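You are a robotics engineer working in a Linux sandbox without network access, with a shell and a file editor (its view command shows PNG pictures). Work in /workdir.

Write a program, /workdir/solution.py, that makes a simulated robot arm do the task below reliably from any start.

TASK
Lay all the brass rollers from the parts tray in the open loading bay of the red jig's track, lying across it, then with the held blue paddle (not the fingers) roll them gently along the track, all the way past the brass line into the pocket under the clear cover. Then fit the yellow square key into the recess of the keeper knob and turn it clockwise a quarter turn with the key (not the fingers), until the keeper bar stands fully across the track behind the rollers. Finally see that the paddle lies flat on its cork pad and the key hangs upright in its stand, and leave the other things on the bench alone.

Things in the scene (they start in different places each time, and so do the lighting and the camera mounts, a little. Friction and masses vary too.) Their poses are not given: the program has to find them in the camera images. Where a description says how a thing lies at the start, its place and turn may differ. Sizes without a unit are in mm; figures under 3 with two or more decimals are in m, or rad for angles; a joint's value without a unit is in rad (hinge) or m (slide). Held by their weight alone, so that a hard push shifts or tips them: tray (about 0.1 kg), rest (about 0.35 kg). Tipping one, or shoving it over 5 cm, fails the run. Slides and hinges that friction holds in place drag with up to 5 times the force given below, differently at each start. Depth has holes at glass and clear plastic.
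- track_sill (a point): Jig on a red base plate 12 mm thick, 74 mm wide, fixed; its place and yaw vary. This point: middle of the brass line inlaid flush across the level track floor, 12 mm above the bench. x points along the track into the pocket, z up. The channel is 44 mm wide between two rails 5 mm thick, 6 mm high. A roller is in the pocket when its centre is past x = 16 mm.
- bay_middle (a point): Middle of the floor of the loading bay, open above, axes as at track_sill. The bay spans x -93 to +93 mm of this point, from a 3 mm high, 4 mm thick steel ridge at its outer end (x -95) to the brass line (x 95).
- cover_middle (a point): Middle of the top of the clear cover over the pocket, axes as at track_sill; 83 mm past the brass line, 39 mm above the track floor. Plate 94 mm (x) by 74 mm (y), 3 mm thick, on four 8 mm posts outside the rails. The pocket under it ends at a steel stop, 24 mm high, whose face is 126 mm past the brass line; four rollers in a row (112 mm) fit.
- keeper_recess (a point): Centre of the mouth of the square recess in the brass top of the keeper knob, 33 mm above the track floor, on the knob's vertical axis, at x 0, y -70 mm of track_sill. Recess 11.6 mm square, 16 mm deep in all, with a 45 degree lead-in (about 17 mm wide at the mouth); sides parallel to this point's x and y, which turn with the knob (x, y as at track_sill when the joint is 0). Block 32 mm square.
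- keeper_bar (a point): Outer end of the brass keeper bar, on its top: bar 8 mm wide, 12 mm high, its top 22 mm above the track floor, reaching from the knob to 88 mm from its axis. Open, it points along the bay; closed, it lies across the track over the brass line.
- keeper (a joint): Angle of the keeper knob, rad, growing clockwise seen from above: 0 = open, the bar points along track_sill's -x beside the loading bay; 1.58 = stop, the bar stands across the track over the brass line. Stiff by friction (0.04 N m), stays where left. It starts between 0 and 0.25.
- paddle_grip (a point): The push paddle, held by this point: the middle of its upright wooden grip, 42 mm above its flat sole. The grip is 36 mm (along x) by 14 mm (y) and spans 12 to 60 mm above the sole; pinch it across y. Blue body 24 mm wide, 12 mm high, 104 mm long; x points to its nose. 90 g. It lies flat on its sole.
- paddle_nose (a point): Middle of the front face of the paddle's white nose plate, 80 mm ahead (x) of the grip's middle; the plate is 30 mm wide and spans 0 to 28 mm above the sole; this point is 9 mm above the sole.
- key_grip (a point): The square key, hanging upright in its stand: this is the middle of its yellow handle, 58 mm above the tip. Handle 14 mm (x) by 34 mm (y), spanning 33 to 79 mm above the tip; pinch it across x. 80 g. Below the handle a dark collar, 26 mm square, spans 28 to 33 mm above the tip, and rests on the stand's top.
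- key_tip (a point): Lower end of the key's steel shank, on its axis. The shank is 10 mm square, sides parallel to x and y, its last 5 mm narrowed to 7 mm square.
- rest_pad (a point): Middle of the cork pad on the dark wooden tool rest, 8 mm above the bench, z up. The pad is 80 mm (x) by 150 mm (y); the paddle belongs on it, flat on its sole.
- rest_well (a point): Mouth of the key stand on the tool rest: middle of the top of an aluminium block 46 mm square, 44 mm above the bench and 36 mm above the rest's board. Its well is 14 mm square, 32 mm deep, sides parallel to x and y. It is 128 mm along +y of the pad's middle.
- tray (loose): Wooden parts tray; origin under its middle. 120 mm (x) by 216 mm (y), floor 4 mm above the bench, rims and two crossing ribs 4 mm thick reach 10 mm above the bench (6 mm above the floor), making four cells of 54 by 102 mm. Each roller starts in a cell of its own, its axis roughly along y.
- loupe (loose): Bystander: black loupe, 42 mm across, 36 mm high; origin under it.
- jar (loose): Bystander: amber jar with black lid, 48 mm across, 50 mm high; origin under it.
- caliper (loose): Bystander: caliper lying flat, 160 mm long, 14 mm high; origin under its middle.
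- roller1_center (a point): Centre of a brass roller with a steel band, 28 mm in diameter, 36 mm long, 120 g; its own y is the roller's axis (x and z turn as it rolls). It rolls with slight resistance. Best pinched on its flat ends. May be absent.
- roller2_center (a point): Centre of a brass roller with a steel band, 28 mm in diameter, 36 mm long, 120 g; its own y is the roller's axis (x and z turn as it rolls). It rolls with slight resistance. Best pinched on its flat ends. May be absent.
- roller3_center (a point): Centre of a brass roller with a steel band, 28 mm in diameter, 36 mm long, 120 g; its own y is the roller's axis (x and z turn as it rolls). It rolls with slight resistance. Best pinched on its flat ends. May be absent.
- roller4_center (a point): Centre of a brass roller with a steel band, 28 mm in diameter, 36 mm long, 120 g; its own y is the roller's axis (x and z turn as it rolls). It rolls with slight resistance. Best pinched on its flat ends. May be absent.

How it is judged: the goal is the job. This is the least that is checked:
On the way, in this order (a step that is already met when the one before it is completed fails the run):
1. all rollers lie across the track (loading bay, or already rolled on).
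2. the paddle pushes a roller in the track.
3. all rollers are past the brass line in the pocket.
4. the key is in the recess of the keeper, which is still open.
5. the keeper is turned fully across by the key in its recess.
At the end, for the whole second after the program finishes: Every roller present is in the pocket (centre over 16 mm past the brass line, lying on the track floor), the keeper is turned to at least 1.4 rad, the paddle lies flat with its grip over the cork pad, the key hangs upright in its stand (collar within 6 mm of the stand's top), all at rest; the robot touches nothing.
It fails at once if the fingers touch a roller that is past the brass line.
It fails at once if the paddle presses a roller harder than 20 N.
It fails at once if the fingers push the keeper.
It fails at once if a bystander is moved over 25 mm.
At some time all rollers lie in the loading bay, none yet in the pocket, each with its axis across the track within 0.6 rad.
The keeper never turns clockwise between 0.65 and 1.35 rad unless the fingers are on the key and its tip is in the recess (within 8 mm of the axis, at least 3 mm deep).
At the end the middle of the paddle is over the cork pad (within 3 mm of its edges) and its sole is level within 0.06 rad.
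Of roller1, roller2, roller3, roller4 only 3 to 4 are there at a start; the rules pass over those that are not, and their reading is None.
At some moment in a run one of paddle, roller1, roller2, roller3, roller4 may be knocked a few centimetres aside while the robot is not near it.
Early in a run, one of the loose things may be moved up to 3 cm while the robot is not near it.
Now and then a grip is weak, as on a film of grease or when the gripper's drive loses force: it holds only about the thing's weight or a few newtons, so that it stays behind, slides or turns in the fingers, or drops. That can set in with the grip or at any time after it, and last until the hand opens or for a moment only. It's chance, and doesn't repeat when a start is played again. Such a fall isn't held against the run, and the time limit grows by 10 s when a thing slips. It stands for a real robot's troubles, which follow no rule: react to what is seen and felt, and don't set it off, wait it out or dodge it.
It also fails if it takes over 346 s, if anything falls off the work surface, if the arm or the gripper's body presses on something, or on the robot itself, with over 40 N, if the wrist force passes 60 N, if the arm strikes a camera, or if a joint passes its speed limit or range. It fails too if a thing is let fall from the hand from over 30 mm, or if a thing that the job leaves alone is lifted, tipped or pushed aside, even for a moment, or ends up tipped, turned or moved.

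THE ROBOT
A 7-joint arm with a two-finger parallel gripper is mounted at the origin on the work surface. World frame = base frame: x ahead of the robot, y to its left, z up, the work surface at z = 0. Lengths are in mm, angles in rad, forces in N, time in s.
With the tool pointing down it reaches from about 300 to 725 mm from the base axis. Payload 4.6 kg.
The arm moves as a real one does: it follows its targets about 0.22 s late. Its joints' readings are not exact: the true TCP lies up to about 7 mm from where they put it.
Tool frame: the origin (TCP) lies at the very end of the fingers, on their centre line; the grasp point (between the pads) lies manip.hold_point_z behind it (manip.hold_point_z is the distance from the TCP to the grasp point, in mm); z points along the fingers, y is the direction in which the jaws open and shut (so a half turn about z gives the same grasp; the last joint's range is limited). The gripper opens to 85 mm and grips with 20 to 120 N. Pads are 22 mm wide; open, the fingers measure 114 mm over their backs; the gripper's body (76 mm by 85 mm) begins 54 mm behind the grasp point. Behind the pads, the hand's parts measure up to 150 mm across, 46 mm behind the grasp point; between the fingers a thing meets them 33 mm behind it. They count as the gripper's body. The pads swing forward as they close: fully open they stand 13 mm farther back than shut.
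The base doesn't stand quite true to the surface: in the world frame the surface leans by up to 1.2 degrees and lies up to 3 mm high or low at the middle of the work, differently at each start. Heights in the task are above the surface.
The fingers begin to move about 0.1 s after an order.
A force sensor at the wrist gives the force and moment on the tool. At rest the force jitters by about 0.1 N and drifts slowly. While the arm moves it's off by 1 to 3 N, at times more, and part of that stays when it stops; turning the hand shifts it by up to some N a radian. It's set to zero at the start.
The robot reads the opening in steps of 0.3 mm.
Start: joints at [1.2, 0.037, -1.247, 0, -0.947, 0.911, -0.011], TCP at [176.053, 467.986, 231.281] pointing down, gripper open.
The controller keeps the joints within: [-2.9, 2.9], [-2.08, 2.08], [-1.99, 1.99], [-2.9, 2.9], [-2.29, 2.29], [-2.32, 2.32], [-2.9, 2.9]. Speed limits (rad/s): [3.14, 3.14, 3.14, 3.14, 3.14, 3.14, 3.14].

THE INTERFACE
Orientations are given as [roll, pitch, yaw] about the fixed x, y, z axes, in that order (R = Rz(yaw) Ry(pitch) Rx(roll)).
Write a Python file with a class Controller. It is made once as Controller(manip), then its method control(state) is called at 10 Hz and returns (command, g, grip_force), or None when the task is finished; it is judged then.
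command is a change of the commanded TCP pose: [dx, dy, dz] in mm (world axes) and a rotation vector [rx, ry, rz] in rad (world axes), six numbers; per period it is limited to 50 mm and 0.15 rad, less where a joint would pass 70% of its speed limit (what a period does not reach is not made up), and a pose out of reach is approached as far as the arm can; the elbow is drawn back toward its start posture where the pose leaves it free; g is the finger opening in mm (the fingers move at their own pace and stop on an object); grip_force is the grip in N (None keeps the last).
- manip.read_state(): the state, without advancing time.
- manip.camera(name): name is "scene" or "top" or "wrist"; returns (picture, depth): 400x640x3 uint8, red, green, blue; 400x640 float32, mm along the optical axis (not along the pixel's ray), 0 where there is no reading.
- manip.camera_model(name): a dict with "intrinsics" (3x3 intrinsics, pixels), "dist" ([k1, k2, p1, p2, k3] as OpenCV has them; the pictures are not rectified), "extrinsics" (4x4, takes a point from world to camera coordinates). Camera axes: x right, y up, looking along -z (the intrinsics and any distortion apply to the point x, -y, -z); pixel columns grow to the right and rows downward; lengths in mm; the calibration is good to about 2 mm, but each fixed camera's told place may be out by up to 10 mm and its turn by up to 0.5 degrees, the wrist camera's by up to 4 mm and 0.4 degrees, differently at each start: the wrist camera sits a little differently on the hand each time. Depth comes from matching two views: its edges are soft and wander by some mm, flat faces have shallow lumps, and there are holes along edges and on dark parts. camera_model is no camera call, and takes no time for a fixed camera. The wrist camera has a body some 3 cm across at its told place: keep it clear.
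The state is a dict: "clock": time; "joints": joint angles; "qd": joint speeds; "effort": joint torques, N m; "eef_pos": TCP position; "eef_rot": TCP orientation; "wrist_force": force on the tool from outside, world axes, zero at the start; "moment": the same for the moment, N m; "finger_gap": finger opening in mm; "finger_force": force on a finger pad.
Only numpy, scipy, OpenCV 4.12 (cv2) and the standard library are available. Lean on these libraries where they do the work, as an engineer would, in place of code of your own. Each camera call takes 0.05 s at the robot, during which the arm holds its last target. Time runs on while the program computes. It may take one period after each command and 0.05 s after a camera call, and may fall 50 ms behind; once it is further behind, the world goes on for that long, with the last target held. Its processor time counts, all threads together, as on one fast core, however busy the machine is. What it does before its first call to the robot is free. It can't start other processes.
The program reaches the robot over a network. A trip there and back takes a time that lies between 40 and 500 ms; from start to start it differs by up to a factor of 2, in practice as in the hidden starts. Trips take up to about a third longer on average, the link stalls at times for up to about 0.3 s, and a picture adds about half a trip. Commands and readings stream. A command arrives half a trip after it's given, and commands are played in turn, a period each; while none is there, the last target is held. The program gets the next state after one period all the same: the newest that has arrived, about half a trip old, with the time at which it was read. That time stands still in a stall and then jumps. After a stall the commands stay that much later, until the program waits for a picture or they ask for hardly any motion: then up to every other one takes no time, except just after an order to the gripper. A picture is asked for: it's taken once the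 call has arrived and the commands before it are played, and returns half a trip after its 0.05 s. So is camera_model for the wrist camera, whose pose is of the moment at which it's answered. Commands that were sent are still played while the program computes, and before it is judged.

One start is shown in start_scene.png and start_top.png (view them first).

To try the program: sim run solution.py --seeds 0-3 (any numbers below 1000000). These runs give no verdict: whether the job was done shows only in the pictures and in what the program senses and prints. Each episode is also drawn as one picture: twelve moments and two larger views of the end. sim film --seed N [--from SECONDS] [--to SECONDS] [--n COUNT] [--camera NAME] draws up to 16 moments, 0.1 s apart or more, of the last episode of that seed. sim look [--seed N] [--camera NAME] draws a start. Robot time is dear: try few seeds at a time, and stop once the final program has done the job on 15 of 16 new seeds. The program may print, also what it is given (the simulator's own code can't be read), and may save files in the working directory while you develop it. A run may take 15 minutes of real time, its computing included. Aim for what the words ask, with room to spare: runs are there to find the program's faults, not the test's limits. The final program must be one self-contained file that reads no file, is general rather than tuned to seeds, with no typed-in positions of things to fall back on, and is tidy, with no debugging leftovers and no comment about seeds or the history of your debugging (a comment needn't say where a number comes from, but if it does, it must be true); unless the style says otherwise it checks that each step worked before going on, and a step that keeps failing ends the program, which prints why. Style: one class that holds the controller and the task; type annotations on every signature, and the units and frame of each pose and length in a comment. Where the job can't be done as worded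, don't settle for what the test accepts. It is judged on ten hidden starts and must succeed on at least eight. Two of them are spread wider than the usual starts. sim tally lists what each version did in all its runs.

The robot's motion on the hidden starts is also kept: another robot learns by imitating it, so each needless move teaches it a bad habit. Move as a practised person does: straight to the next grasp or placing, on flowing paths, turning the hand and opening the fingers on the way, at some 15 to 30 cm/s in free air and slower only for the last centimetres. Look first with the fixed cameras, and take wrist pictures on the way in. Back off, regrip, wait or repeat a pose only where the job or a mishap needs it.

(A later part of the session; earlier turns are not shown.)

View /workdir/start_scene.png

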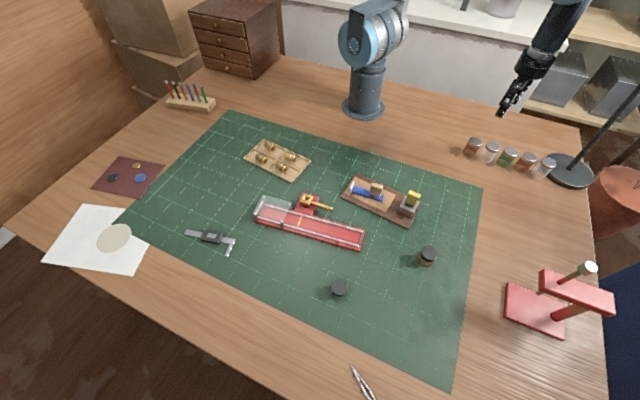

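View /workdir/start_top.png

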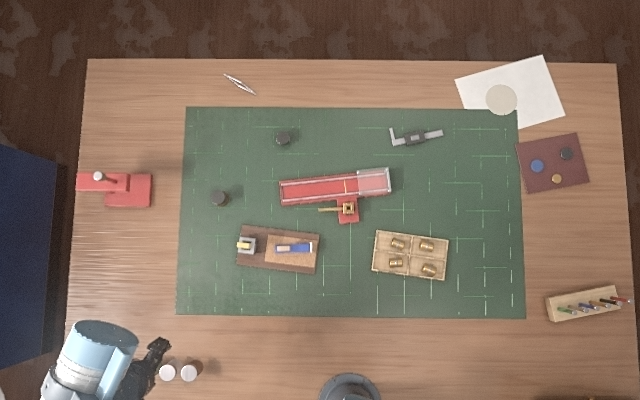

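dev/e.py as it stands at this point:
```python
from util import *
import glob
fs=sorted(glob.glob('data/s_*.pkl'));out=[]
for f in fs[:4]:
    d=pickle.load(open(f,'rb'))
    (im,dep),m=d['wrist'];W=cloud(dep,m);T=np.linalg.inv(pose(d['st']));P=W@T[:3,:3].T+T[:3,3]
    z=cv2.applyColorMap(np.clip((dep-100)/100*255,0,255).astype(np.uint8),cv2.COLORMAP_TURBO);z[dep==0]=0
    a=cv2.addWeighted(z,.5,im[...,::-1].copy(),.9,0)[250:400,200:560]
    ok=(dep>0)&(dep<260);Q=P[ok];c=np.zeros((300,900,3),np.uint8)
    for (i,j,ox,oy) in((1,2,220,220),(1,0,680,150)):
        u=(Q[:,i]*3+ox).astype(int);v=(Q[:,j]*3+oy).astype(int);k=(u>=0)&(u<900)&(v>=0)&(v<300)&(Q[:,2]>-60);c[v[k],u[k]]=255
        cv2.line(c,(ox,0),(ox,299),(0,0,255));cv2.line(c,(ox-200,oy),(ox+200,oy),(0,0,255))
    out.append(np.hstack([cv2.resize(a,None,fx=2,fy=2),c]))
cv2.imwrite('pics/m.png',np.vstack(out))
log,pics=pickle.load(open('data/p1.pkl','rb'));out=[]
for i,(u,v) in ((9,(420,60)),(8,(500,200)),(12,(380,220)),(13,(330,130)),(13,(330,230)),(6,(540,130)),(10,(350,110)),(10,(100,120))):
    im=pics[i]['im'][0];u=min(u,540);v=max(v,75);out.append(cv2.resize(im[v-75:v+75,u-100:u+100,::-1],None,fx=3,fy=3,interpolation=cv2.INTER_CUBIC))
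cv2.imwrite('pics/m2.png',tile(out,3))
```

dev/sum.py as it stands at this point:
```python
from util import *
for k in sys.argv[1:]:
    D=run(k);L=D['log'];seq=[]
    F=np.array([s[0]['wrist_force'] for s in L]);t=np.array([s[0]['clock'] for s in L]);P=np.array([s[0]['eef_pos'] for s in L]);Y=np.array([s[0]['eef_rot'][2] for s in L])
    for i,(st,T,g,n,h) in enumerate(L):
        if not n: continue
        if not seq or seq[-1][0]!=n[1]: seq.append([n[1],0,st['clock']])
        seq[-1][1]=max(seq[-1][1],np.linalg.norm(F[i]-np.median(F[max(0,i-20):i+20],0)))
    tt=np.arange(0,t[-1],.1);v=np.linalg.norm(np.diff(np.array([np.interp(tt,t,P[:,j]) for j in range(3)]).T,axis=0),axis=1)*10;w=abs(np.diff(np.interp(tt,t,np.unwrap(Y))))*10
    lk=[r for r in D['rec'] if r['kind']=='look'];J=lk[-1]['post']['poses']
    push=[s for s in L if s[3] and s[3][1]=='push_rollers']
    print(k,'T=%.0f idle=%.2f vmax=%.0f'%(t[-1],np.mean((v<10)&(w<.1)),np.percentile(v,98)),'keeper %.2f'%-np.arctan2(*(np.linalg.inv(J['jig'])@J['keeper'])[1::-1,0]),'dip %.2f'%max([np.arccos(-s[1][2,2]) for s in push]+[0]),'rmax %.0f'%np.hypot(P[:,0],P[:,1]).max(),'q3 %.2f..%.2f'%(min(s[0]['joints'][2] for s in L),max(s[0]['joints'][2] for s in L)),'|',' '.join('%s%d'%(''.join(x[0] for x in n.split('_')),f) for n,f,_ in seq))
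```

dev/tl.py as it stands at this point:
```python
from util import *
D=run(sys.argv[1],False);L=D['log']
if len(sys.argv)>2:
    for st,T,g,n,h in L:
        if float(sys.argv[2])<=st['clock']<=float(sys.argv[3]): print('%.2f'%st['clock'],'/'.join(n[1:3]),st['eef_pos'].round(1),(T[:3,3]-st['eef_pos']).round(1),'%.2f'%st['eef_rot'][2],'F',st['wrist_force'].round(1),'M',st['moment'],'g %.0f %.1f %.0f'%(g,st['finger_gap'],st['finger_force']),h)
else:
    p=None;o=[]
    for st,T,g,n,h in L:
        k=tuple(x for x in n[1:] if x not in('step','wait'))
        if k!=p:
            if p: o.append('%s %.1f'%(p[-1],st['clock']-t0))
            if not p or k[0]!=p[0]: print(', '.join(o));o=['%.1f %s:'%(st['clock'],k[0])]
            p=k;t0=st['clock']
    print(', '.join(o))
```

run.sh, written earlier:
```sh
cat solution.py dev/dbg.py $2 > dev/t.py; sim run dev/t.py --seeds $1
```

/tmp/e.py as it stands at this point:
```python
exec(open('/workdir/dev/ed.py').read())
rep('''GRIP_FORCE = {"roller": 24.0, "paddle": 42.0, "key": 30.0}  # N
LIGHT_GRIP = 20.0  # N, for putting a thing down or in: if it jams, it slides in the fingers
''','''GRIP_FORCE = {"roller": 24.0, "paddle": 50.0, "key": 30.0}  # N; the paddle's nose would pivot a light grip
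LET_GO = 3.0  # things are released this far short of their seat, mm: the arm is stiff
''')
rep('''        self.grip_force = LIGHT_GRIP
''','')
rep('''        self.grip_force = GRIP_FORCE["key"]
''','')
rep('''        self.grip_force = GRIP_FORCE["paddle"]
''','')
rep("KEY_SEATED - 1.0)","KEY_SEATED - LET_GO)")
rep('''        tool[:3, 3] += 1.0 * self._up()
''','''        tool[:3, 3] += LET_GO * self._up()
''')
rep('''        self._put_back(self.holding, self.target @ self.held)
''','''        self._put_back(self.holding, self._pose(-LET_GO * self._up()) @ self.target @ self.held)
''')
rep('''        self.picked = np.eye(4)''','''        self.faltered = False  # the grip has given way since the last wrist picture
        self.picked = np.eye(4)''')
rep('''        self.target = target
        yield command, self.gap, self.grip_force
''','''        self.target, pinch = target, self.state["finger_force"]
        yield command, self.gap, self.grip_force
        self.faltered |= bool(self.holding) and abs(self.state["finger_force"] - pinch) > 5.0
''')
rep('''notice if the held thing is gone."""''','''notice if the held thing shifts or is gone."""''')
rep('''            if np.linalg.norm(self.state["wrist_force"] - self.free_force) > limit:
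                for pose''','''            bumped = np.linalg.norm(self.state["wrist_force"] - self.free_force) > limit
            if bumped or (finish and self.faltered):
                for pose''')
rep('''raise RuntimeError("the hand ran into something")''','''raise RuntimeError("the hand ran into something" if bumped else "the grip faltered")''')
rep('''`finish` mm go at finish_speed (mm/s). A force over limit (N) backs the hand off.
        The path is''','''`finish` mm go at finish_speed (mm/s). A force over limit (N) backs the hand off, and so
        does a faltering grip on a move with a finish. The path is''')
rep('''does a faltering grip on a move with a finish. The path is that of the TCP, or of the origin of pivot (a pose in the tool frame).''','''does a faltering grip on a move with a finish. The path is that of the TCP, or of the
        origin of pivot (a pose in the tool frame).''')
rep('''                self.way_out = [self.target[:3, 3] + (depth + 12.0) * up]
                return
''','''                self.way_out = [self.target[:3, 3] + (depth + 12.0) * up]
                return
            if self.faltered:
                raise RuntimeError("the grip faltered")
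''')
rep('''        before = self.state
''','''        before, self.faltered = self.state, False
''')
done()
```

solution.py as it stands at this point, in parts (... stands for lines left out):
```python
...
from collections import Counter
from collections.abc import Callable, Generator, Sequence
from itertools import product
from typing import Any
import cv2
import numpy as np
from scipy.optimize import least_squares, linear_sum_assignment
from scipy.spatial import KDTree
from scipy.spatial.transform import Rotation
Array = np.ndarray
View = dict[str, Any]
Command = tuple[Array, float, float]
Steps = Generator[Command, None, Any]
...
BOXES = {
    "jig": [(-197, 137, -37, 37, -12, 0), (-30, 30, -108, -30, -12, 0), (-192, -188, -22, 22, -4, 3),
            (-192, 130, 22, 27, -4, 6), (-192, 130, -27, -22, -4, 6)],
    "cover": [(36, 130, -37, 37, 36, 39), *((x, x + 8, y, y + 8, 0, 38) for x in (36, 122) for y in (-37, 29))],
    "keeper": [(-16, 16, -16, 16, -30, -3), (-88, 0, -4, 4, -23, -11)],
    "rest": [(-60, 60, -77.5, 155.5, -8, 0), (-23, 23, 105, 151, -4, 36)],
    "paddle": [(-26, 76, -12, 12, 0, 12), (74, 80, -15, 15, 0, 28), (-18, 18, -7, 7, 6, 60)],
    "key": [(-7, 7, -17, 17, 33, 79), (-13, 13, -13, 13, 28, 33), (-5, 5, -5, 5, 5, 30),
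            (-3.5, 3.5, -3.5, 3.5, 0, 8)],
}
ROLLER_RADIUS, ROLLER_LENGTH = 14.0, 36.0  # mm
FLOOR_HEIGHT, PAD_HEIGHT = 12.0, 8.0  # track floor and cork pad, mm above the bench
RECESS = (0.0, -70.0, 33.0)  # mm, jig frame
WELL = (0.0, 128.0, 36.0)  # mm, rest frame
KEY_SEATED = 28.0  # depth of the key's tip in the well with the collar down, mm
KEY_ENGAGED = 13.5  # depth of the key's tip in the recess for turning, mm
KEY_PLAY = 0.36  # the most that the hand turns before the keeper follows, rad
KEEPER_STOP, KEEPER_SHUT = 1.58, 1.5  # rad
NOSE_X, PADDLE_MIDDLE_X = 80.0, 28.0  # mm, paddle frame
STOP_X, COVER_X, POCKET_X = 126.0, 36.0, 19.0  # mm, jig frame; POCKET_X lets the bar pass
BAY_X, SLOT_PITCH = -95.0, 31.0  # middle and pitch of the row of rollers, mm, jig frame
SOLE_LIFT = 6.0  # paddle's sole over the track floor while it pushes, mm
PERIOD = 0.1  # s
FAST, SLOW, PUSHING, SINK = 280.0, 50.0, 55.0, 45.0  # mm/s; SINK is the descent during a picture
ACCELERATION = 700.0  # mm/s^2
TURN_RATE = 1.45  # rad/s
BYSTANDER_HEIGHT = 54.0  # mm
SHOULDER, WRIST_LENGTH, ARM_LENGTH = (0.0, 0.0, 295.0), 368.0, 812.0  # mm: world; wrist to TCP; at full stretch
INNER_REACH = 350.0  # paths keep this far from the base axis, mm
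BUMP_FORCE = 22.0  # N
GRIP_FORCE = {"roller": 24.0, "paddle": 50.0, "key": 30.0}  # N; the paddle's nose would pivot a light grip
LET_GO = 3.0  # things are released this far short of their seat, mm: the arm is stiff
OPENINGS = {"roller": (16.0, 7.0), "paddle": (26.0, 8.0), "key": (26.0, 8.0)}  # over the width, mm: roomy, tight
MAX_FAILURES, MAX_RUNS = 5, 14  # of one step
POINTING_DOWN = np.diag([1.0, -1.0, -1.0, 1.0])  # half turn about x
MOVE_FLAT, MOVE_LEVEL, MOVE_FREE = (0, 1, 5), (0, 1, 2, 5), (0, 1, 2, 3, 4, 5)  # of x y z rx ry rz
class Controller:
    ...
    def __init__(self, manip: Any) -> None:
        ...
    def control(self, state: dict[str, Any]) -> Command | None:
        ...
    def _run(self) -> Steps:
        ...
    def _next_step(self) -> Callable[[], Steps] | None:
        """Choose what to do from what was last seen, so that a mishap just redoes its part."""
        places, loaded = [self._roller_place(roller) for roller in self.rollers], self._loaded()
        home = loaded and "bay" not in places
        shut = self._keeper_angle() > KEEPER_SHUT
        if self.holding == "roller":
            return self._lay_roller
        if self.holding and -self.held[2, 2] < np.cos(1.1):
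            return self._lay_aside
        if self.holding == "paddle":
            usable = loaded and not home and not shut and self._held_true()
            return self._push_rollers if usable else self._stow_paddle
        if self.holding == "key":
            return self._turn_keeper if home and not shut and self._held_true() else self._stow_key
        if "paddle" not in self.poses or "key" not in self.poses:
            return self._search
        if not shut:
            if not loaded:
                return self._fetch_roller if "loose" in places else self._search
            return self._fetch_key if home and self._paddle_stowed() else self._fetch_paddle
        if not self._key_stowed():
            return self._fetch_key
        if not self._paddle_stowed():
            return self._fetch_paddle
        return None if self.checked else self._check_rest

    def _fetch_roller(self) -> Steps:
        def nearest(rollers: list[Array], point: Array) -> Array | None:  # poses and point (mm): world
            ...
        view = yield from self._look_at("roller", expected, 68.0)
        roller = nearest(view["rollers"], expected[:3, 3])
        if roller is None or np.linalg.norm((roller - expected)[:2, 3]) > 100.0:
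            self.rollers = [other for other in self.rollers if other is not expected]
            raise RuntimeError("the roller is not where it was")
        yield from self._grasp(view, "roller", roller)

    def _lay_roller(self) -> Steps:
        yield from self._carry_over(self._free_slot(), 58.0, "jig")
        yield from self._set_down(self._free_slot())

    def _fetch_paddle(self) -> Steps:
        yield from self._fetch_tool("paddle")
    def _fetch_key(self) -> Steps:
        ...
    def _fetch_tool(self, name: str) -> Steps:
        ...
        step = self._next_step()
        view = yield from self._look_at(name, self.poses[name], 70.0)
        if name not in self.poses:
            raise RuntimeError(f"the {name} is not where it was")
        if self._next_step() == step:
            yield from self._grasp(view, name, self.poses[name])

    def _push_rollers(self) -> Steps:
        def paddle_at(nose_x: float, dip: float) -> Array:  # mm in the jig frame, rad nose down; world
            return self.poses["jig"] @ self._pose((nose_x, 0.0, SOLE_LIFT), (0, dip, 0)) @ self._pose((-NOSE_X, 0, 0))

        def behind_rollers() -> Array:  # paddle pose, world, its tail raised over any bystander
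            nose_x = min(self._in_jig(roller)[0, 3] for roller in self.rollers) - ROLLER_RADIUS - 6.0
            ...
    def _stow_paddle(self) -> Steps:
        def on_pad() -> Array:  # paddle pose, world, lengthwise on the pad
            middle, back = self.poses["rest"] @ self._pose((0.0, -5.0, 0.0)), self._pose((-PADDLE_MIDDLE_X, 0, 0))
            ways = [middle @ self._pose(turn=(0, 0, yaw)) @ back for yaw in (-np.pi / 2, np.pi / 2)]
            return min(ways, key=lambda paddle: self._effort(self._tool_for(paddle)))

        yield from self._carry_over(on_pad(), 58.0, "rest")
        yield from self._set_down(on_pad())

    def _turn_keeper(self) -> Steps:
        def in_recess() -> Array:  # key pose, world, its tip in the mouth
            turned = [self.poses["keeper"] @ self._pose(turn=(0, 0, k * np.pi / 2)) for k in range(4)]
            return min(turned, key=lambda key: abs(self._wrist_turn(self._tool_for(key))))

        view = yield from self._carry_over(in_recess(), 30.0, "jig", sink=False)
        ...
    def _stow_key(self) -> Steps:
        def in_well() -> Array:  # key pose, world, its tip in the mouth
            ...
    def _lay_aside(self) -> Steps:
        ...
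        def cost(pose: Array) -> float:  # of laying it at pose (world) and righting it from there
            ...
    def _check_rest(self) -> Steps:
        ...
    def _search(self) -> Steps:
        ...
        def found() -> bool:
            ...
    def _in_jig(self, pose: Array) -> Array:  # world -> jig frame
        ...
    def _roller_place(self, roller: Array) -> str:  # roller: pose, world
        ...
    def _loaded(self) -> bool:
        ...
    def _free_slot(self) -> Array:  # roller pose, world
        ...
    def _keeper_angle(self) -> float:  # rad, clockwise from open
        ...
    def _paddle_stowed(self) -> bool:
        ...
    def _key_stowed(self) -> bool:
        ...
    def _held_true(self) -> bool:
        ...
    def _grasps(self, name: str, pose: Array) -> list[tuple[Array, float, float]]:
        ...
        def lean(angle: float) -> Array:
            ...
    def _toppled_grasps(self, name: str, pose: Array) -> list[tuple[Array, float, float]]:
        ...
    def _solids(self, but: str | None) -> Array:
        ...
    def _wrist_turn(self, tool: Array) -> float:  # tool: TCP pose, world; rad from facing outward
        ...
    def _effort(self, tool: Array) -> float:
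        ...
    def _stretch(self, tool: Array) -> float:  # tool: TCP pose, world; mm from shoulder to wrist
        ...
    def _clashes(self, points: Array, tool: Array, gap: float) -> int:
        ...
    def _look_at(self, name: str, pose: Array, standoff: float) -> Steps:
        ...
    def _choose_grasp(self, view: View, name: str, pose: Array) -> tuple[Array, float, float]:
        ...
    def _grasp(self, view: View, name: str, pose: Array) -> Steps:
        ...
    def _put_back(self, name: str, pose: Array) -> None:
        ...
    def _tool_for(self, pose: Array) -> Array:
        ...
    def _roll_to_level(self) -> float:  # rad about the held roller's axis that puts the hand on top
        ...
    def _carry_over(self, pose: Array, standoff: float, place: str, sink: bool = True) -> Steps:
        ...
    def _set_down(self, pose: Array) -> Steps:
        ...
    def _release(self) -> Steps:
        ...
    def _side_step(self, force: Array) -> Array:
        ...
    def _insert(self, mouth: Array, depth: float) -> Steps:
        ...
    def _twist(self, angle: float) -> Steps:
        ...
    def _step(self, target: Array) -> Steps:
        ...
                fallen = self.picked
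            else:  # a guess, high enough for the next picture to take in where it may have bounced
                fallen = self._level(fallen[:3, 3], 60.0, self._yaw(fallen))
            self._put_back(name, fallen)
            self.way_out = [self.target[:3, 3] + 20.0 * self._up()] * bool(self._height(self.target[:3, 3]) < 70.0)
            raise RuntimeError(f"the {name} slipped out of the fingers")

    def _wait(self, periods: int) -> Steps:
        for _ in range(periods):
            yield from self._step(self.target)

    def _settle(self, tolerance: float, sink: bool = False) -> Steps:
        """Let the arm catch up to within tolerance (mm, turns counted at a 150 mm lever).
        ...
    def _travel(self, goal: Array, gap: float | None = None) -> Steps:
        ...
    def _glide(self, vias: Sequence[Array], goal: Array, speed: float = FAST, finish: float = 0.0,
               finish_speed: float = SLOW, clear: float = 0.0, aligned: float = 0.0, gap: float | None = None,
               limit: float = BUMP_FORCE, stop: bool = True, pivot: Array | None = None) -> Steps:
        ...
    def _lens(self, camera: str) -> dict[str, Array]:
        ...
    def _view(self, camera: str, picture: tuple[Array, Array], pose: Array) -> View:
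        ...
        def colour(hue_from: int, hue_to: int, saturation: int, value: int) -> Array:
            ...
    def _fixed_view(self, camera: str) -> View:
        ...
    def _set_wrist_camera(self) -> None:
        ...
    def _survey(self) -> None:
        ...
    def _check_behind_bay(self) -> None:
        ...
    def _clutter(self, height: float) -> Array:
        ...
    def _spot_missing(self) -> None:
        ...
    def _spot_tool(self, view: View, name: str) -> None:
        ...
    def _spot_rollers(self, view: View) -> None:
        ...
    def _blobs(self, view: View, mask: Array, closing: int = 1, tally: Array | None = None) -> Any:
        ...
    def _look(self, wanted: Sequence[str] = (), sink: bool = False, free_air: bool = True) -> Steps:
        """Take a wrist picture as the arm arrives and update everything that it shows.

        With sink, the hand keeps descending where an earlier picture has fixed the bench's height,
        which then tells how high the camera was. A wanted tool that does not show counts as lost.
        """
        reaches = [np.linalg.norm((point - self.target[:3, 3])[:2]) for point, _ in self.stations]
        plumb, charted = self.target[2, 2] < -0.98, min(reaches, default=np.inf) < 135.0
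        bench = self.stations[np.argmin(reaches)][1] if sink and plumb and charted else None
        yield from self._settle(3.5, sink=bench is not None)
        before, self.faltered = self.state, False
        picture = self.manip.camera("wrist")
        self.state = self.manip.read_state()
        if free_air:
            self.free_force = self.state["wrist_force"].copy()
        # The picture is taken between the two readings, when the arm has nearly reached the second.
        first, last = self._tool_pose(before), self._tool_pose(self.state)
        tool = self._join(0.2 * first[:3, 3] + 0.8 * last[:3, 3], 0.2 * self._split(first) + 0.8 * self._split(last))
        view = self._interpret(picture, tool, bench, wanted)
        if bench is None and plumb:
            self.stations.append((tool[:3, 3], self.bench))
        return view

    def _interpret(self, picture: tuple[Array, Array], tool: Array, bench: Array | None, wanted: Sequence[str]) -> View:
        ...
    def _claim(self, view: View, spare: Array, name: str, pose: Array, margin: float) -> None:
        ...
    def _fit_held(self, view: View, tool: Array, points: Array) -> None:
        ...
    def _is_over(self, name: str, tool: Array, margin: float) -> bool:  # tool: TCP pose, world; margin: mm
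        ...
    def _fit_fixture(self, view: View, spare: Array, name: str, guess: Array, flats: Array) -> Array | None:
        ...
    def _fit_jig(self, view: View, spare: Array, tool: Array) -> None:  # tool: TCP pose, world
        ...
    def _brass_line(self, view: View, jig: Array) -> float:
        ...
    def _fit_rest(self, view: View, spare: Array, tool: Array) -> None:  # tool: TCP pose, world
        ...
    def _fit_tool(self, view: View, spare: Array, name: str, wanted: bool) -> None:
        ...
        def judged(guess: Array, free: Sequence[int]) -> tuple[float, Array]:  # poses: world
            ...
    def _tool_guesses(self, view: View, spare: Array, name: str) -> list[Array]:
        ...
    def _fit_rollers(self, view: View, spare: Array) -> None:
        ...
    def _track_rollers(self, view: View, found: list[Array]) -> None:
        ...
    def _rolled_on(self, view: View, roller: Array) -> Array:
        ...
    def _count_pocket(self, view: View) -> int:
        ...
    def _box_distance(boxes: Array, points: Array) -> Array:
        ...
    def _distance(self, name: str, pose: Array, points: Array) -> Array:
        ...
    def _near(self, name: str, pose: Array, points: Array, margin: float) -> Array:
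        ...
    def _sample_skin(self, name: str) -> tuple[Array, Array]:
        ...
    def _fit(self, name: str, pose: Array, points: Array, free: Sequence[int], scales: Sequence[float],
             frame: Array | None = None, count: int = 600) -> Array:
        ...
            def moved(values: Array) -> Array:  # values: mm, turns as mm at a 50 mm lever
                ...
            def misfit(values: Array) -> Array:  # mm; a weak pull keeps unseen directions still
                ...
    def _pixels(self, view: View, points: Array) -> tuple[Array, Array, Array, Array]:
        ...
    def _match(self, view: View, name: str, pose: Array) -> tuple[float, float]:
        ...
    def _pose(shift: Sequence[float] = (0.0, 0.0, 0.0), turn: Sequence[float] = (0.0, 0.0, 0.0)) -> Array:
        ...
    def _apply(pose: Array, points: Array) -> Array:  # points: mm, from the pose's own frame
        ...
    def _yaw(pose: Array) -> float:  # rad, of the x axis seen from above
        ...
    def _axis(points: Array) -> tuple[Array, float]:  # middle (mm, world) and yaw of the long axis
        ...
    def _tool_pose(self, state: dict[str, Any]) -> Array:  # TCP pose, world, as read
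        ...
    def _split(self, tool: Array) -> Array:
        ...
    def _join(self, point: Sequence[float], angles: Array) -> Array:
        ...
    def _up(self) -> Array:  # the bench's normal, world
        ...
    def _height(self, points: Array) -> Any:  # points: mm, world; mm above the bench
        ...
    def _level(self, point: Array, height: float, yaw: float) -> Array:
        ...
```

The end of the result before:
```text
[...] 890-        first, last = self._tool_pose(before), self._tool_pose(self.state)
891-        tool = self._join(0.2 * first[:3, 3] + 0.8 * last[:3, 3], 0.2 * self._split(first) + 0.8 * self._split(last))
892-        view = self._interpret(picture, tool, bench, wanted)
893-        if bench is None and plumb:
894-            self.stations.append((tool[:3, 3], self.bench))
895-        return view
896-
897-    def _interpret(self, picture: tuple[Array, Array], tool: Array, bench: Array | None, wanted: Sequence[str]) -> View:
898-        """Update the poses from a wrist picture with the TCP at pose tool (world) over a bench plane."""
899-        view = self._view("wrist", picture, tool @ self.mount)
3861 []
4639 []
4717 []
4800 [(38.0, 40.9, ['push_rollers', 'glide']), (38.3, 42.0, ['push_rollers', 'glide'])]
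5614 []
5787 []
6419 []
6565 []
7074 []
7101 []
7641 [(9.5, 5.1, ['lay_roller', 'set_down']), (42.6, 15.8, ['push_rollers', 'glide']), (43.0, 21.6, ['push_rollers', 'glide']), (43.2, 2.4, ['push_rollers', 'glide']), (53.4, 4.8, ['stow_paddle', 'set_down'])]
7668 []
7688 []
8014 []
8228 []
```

```bash
cd /workdir && cat > /tmp/e.py <<'EOF'
exec(open('/workdir/dev/ed.py').read())
rep('''        before, self.faltered = self.state, False
''','''        before = self.state
''')
rep('''        self.state = self.manip.read_state()
''','''        self.state = self.manip.read_state()
        self.faltered = self._pinch_jumped(before)
''')
rep('''        self.target, pinch = target, self.state["finger_force"]
''','''        self.target, before = target, self.state
''')
rep('''        self.faltered |= bool(self.holding) and abs(self.state["finger_force"] - pinch) > 5.0
''','''        self.faltered |= self._pinch_jumped(before)
''')
rep('''    def _wait(self''','''    def _pinch_jumped(self, before: dict[str, Any]) -> bool:
        """Whether the pad force on the held thing has jumped since an earlier state."""
        return self.holding is not None and abs(self.state["finger_force"] - before["finger_force"]) > 5.0

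    def _wait(self''')
done()
EOF
python3 /tmp/e.py; cat > dev/dip.py <<'EOF'

_Dbg=Controller
class Controller(_Dbg):
    done=set();n=0
    def control(s,st):
        k=tuple(s.last[1:3]) if s.last else None
        s.n=s.n+1 if k==getattr(s,'k',None) else 0; s.k=k
        if (k,s.n) in ((('lay_roller','set_down'),4),(('push_rollers','glide'),25),(('turn_keeper','insert'),15),(('stow_key','insert'),5)) and k not in s.done:
            s.done.add(k); st=dict(st,finger_force=10.); print('DIP',k,round(st['clock'],1))
        return super().control(st)
EOF
sh run.sh 25-25 dev/dip.py
```

```text
seed 25: ran (90.07 s, 0.69 s of it while the program computed)
  peaks (forces smoothed over 0.04 s; joint_speed as a share of its limit): {'wrist_N': 15.86, 'joint_speed': 0.57}
  printed:
    log 7153
    DIP ('lay_roller', 'set_down') 10.1
    11.0 s, lay roller: the grip faltered
    27.2 s, lay roller: the roller slipped out of the fingers
    DIP ('push_rollers', 'glide') 54.7
    55.9 s, push rollers: the grip faltered
    DIP ('turn_keeper', 'insert') 73.2
    73.2 s, turn keeper: the grip faltered
    DIP ('stow_key', 'insert') 83.1
    83.1 s, stow key: the grip faltered
    Done: rollers in the pocket, keeper shut, paddle and key put away
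seed 25 drawn, picture: /workdir/pics/film_52_25.png
1 run
```

```bash
cd /workdir && python3 dev/sum.py 7153; python3 dev/tl.py 7153; sim tally | tail -3;  python3 dev/rep.py 7153:4,5,6,7,8,9,10,11,12,13,14,15 -o
```

View /workdir/pics/m.png

```text
7153 T=88 idle=0.25 vmax=276 keeper 1.61 dip 0.01 rmax 743 q3 -1.77..-0.54 | fr2 lr12 fr2 lr11 fr2 lr13 fr2 lr12 fr2 lr12 fp2 pr16 sp1 fk1 tk6 sk7 cr1

0.0 fetch_roller:, glide 4.0, settle 0.6, glide 1.1, settle 0.4, grasp 0.5
6.6 lay_roller:, glide 1.7, settle 0.9, glide 1.2, settle 0.7, glide 0.4, settle 0.5, glide 1.0, settle 0.4, release 0.2
13.5 fetch_roller:, glide 1.7, settle 0.6, glide 1.1, settle 0.3, grasp 0.5
17.7 lay_roller:, glide 1.8, settle 0.6, glide 1.1, settle 0.4, release 0.2
21.7 fetch_roller:, glide 2.1, settle 0.6, glide 1.2, settle 0.3, grasp 0.5
26.4 lay_roller:, glide 0.8
27.2 fetch_roller:, glide 0.8, settle 0.6, glide 1.0, settle 0.4, grasp 0.5
30.6 lay_roller:, glide 2.3, settle 0.6, glide 1.1, settle 0.4, release 0.2
35.1 fetch_roller:, glide 2.3, settle 0.8, glide 1.0, settle 0.4, grasp 0.5
40.1 lay_roller:, glide 2.5, settle 0.6, glide 1.1, settle 0.4, release 0.2
44.9 fetch_paddle:, glide 1.5, settle 0.7, glide 1.3, settle 0.3, grasp 0.6
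49.2 push_rollers:, glide 1.7, settle 0.6, glide 3.6, settle 0.7, glide 0.6, settle 0.3, glide 3.5, settle 0.3
60.6 stow_paddle:, glide 2.3, settle 0.4, glide 0.9, settle 0.6, release 0.2
65.0 fetch_key:, glide 1.0, settle 0.5, glide 1.2, settle 0.3, grasp 0.6
68.7 turn_keeper:, glide 1.9, settle 0.6, glide 1.0, insert 1.0, glide 0.5, settle 0.5, glide 1.0, insert 1.2, twist 2.1, settle 0.5, twist 0.7
79.7 stow_key:, glide 1.9, settle 0.5, glide 0.9, insert 0.1, glide 0.6, glide 1.1, insert 1.8, release 0.2
86.8 check_rest:, glide 0.9
version 18, dev/t2.py: 1 runs, on seeds 24; peak wrist force 55 N, highest fall 0 mm, largest shift of a thing to be left alone 2 mm
version 19, dev/t.py: 1 runs, on seeds 25; peak wrist force 16 N, highest fall 1 mm, largest shift of a thing to be left alone 0 mm
The program as it stands hasn't run.
7153 4 20.4 lay_roller cpu 0.06 knob [626.41 -12.14  49.1 ] [  0. -70.] 0.255 bll {} held [-0.52  0.    1.28] 
7153 5 24.8 fetch_roller cpu 0.03 knob [626.61 -12.14  50.72] [ -0. -70.] 0.255 llbb {}   
7153 6 29.0 fetch_roller cpu 0.03 knob [626.61 -12.14  50.68] [ -0. -70.] 0.255 llbb {}   
7153 7 33.9 lay_roller cpu 0.06 knob [626.5  -12.16  48.99] [ -0. -70.] 0.261 bbl {} held [-0.14 -0.    0.61] 
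7153 8 38.6 fetch_roller cpu 0.02 knob [626.74 -12.12  50.28] [  0. -70.] 0.261 lbbb {}   
7153 9 43.6 lay_roller cpu 0.07 knob [626.96 -12.68  48.87] [ -0. -70.] 0.254 bbb {} held [-0.6   0.    0.27] 
7153 10 47.5 fetch_paddle cpu 0.05 knob [626.91 -12.76  53.16] [  0. -70.] 0.254 bbbb {}   
7153 11 52.0 push_rollers cpu 0.06 knob [627.17 -10.96  48.89] [  0. -70.] 0.254 bbbb {} held [ 0.2  -0.    0.93] -0.001
7153 12 57.2 push_rollers cpu 0.05 knob [628.24 -11.34  48.96] [ -0. -70.] 0.241 bbbb {} held [ 0.06 -0.    0.02] -0.0
7153 13 61.0 push_rollers cpu 0.07 knob [626.48 -10.74  48.89] [  0. -70.] 0.266 pppp {} held [ 0.53 -0.    0.13] -0.004
7153 14 63.7 stow_paddle cpu 0.04 knob [626.46 -10.91  52.91] [ -0. -70.] 0.266 pppp {} held [-0.62  0.   -0.19] -0.001
7153 15 67.0 fetch_key cpu 0.04 knob [626.46 -11.01  51.82] [ -0. -70.] 0.266 pppp {}
```

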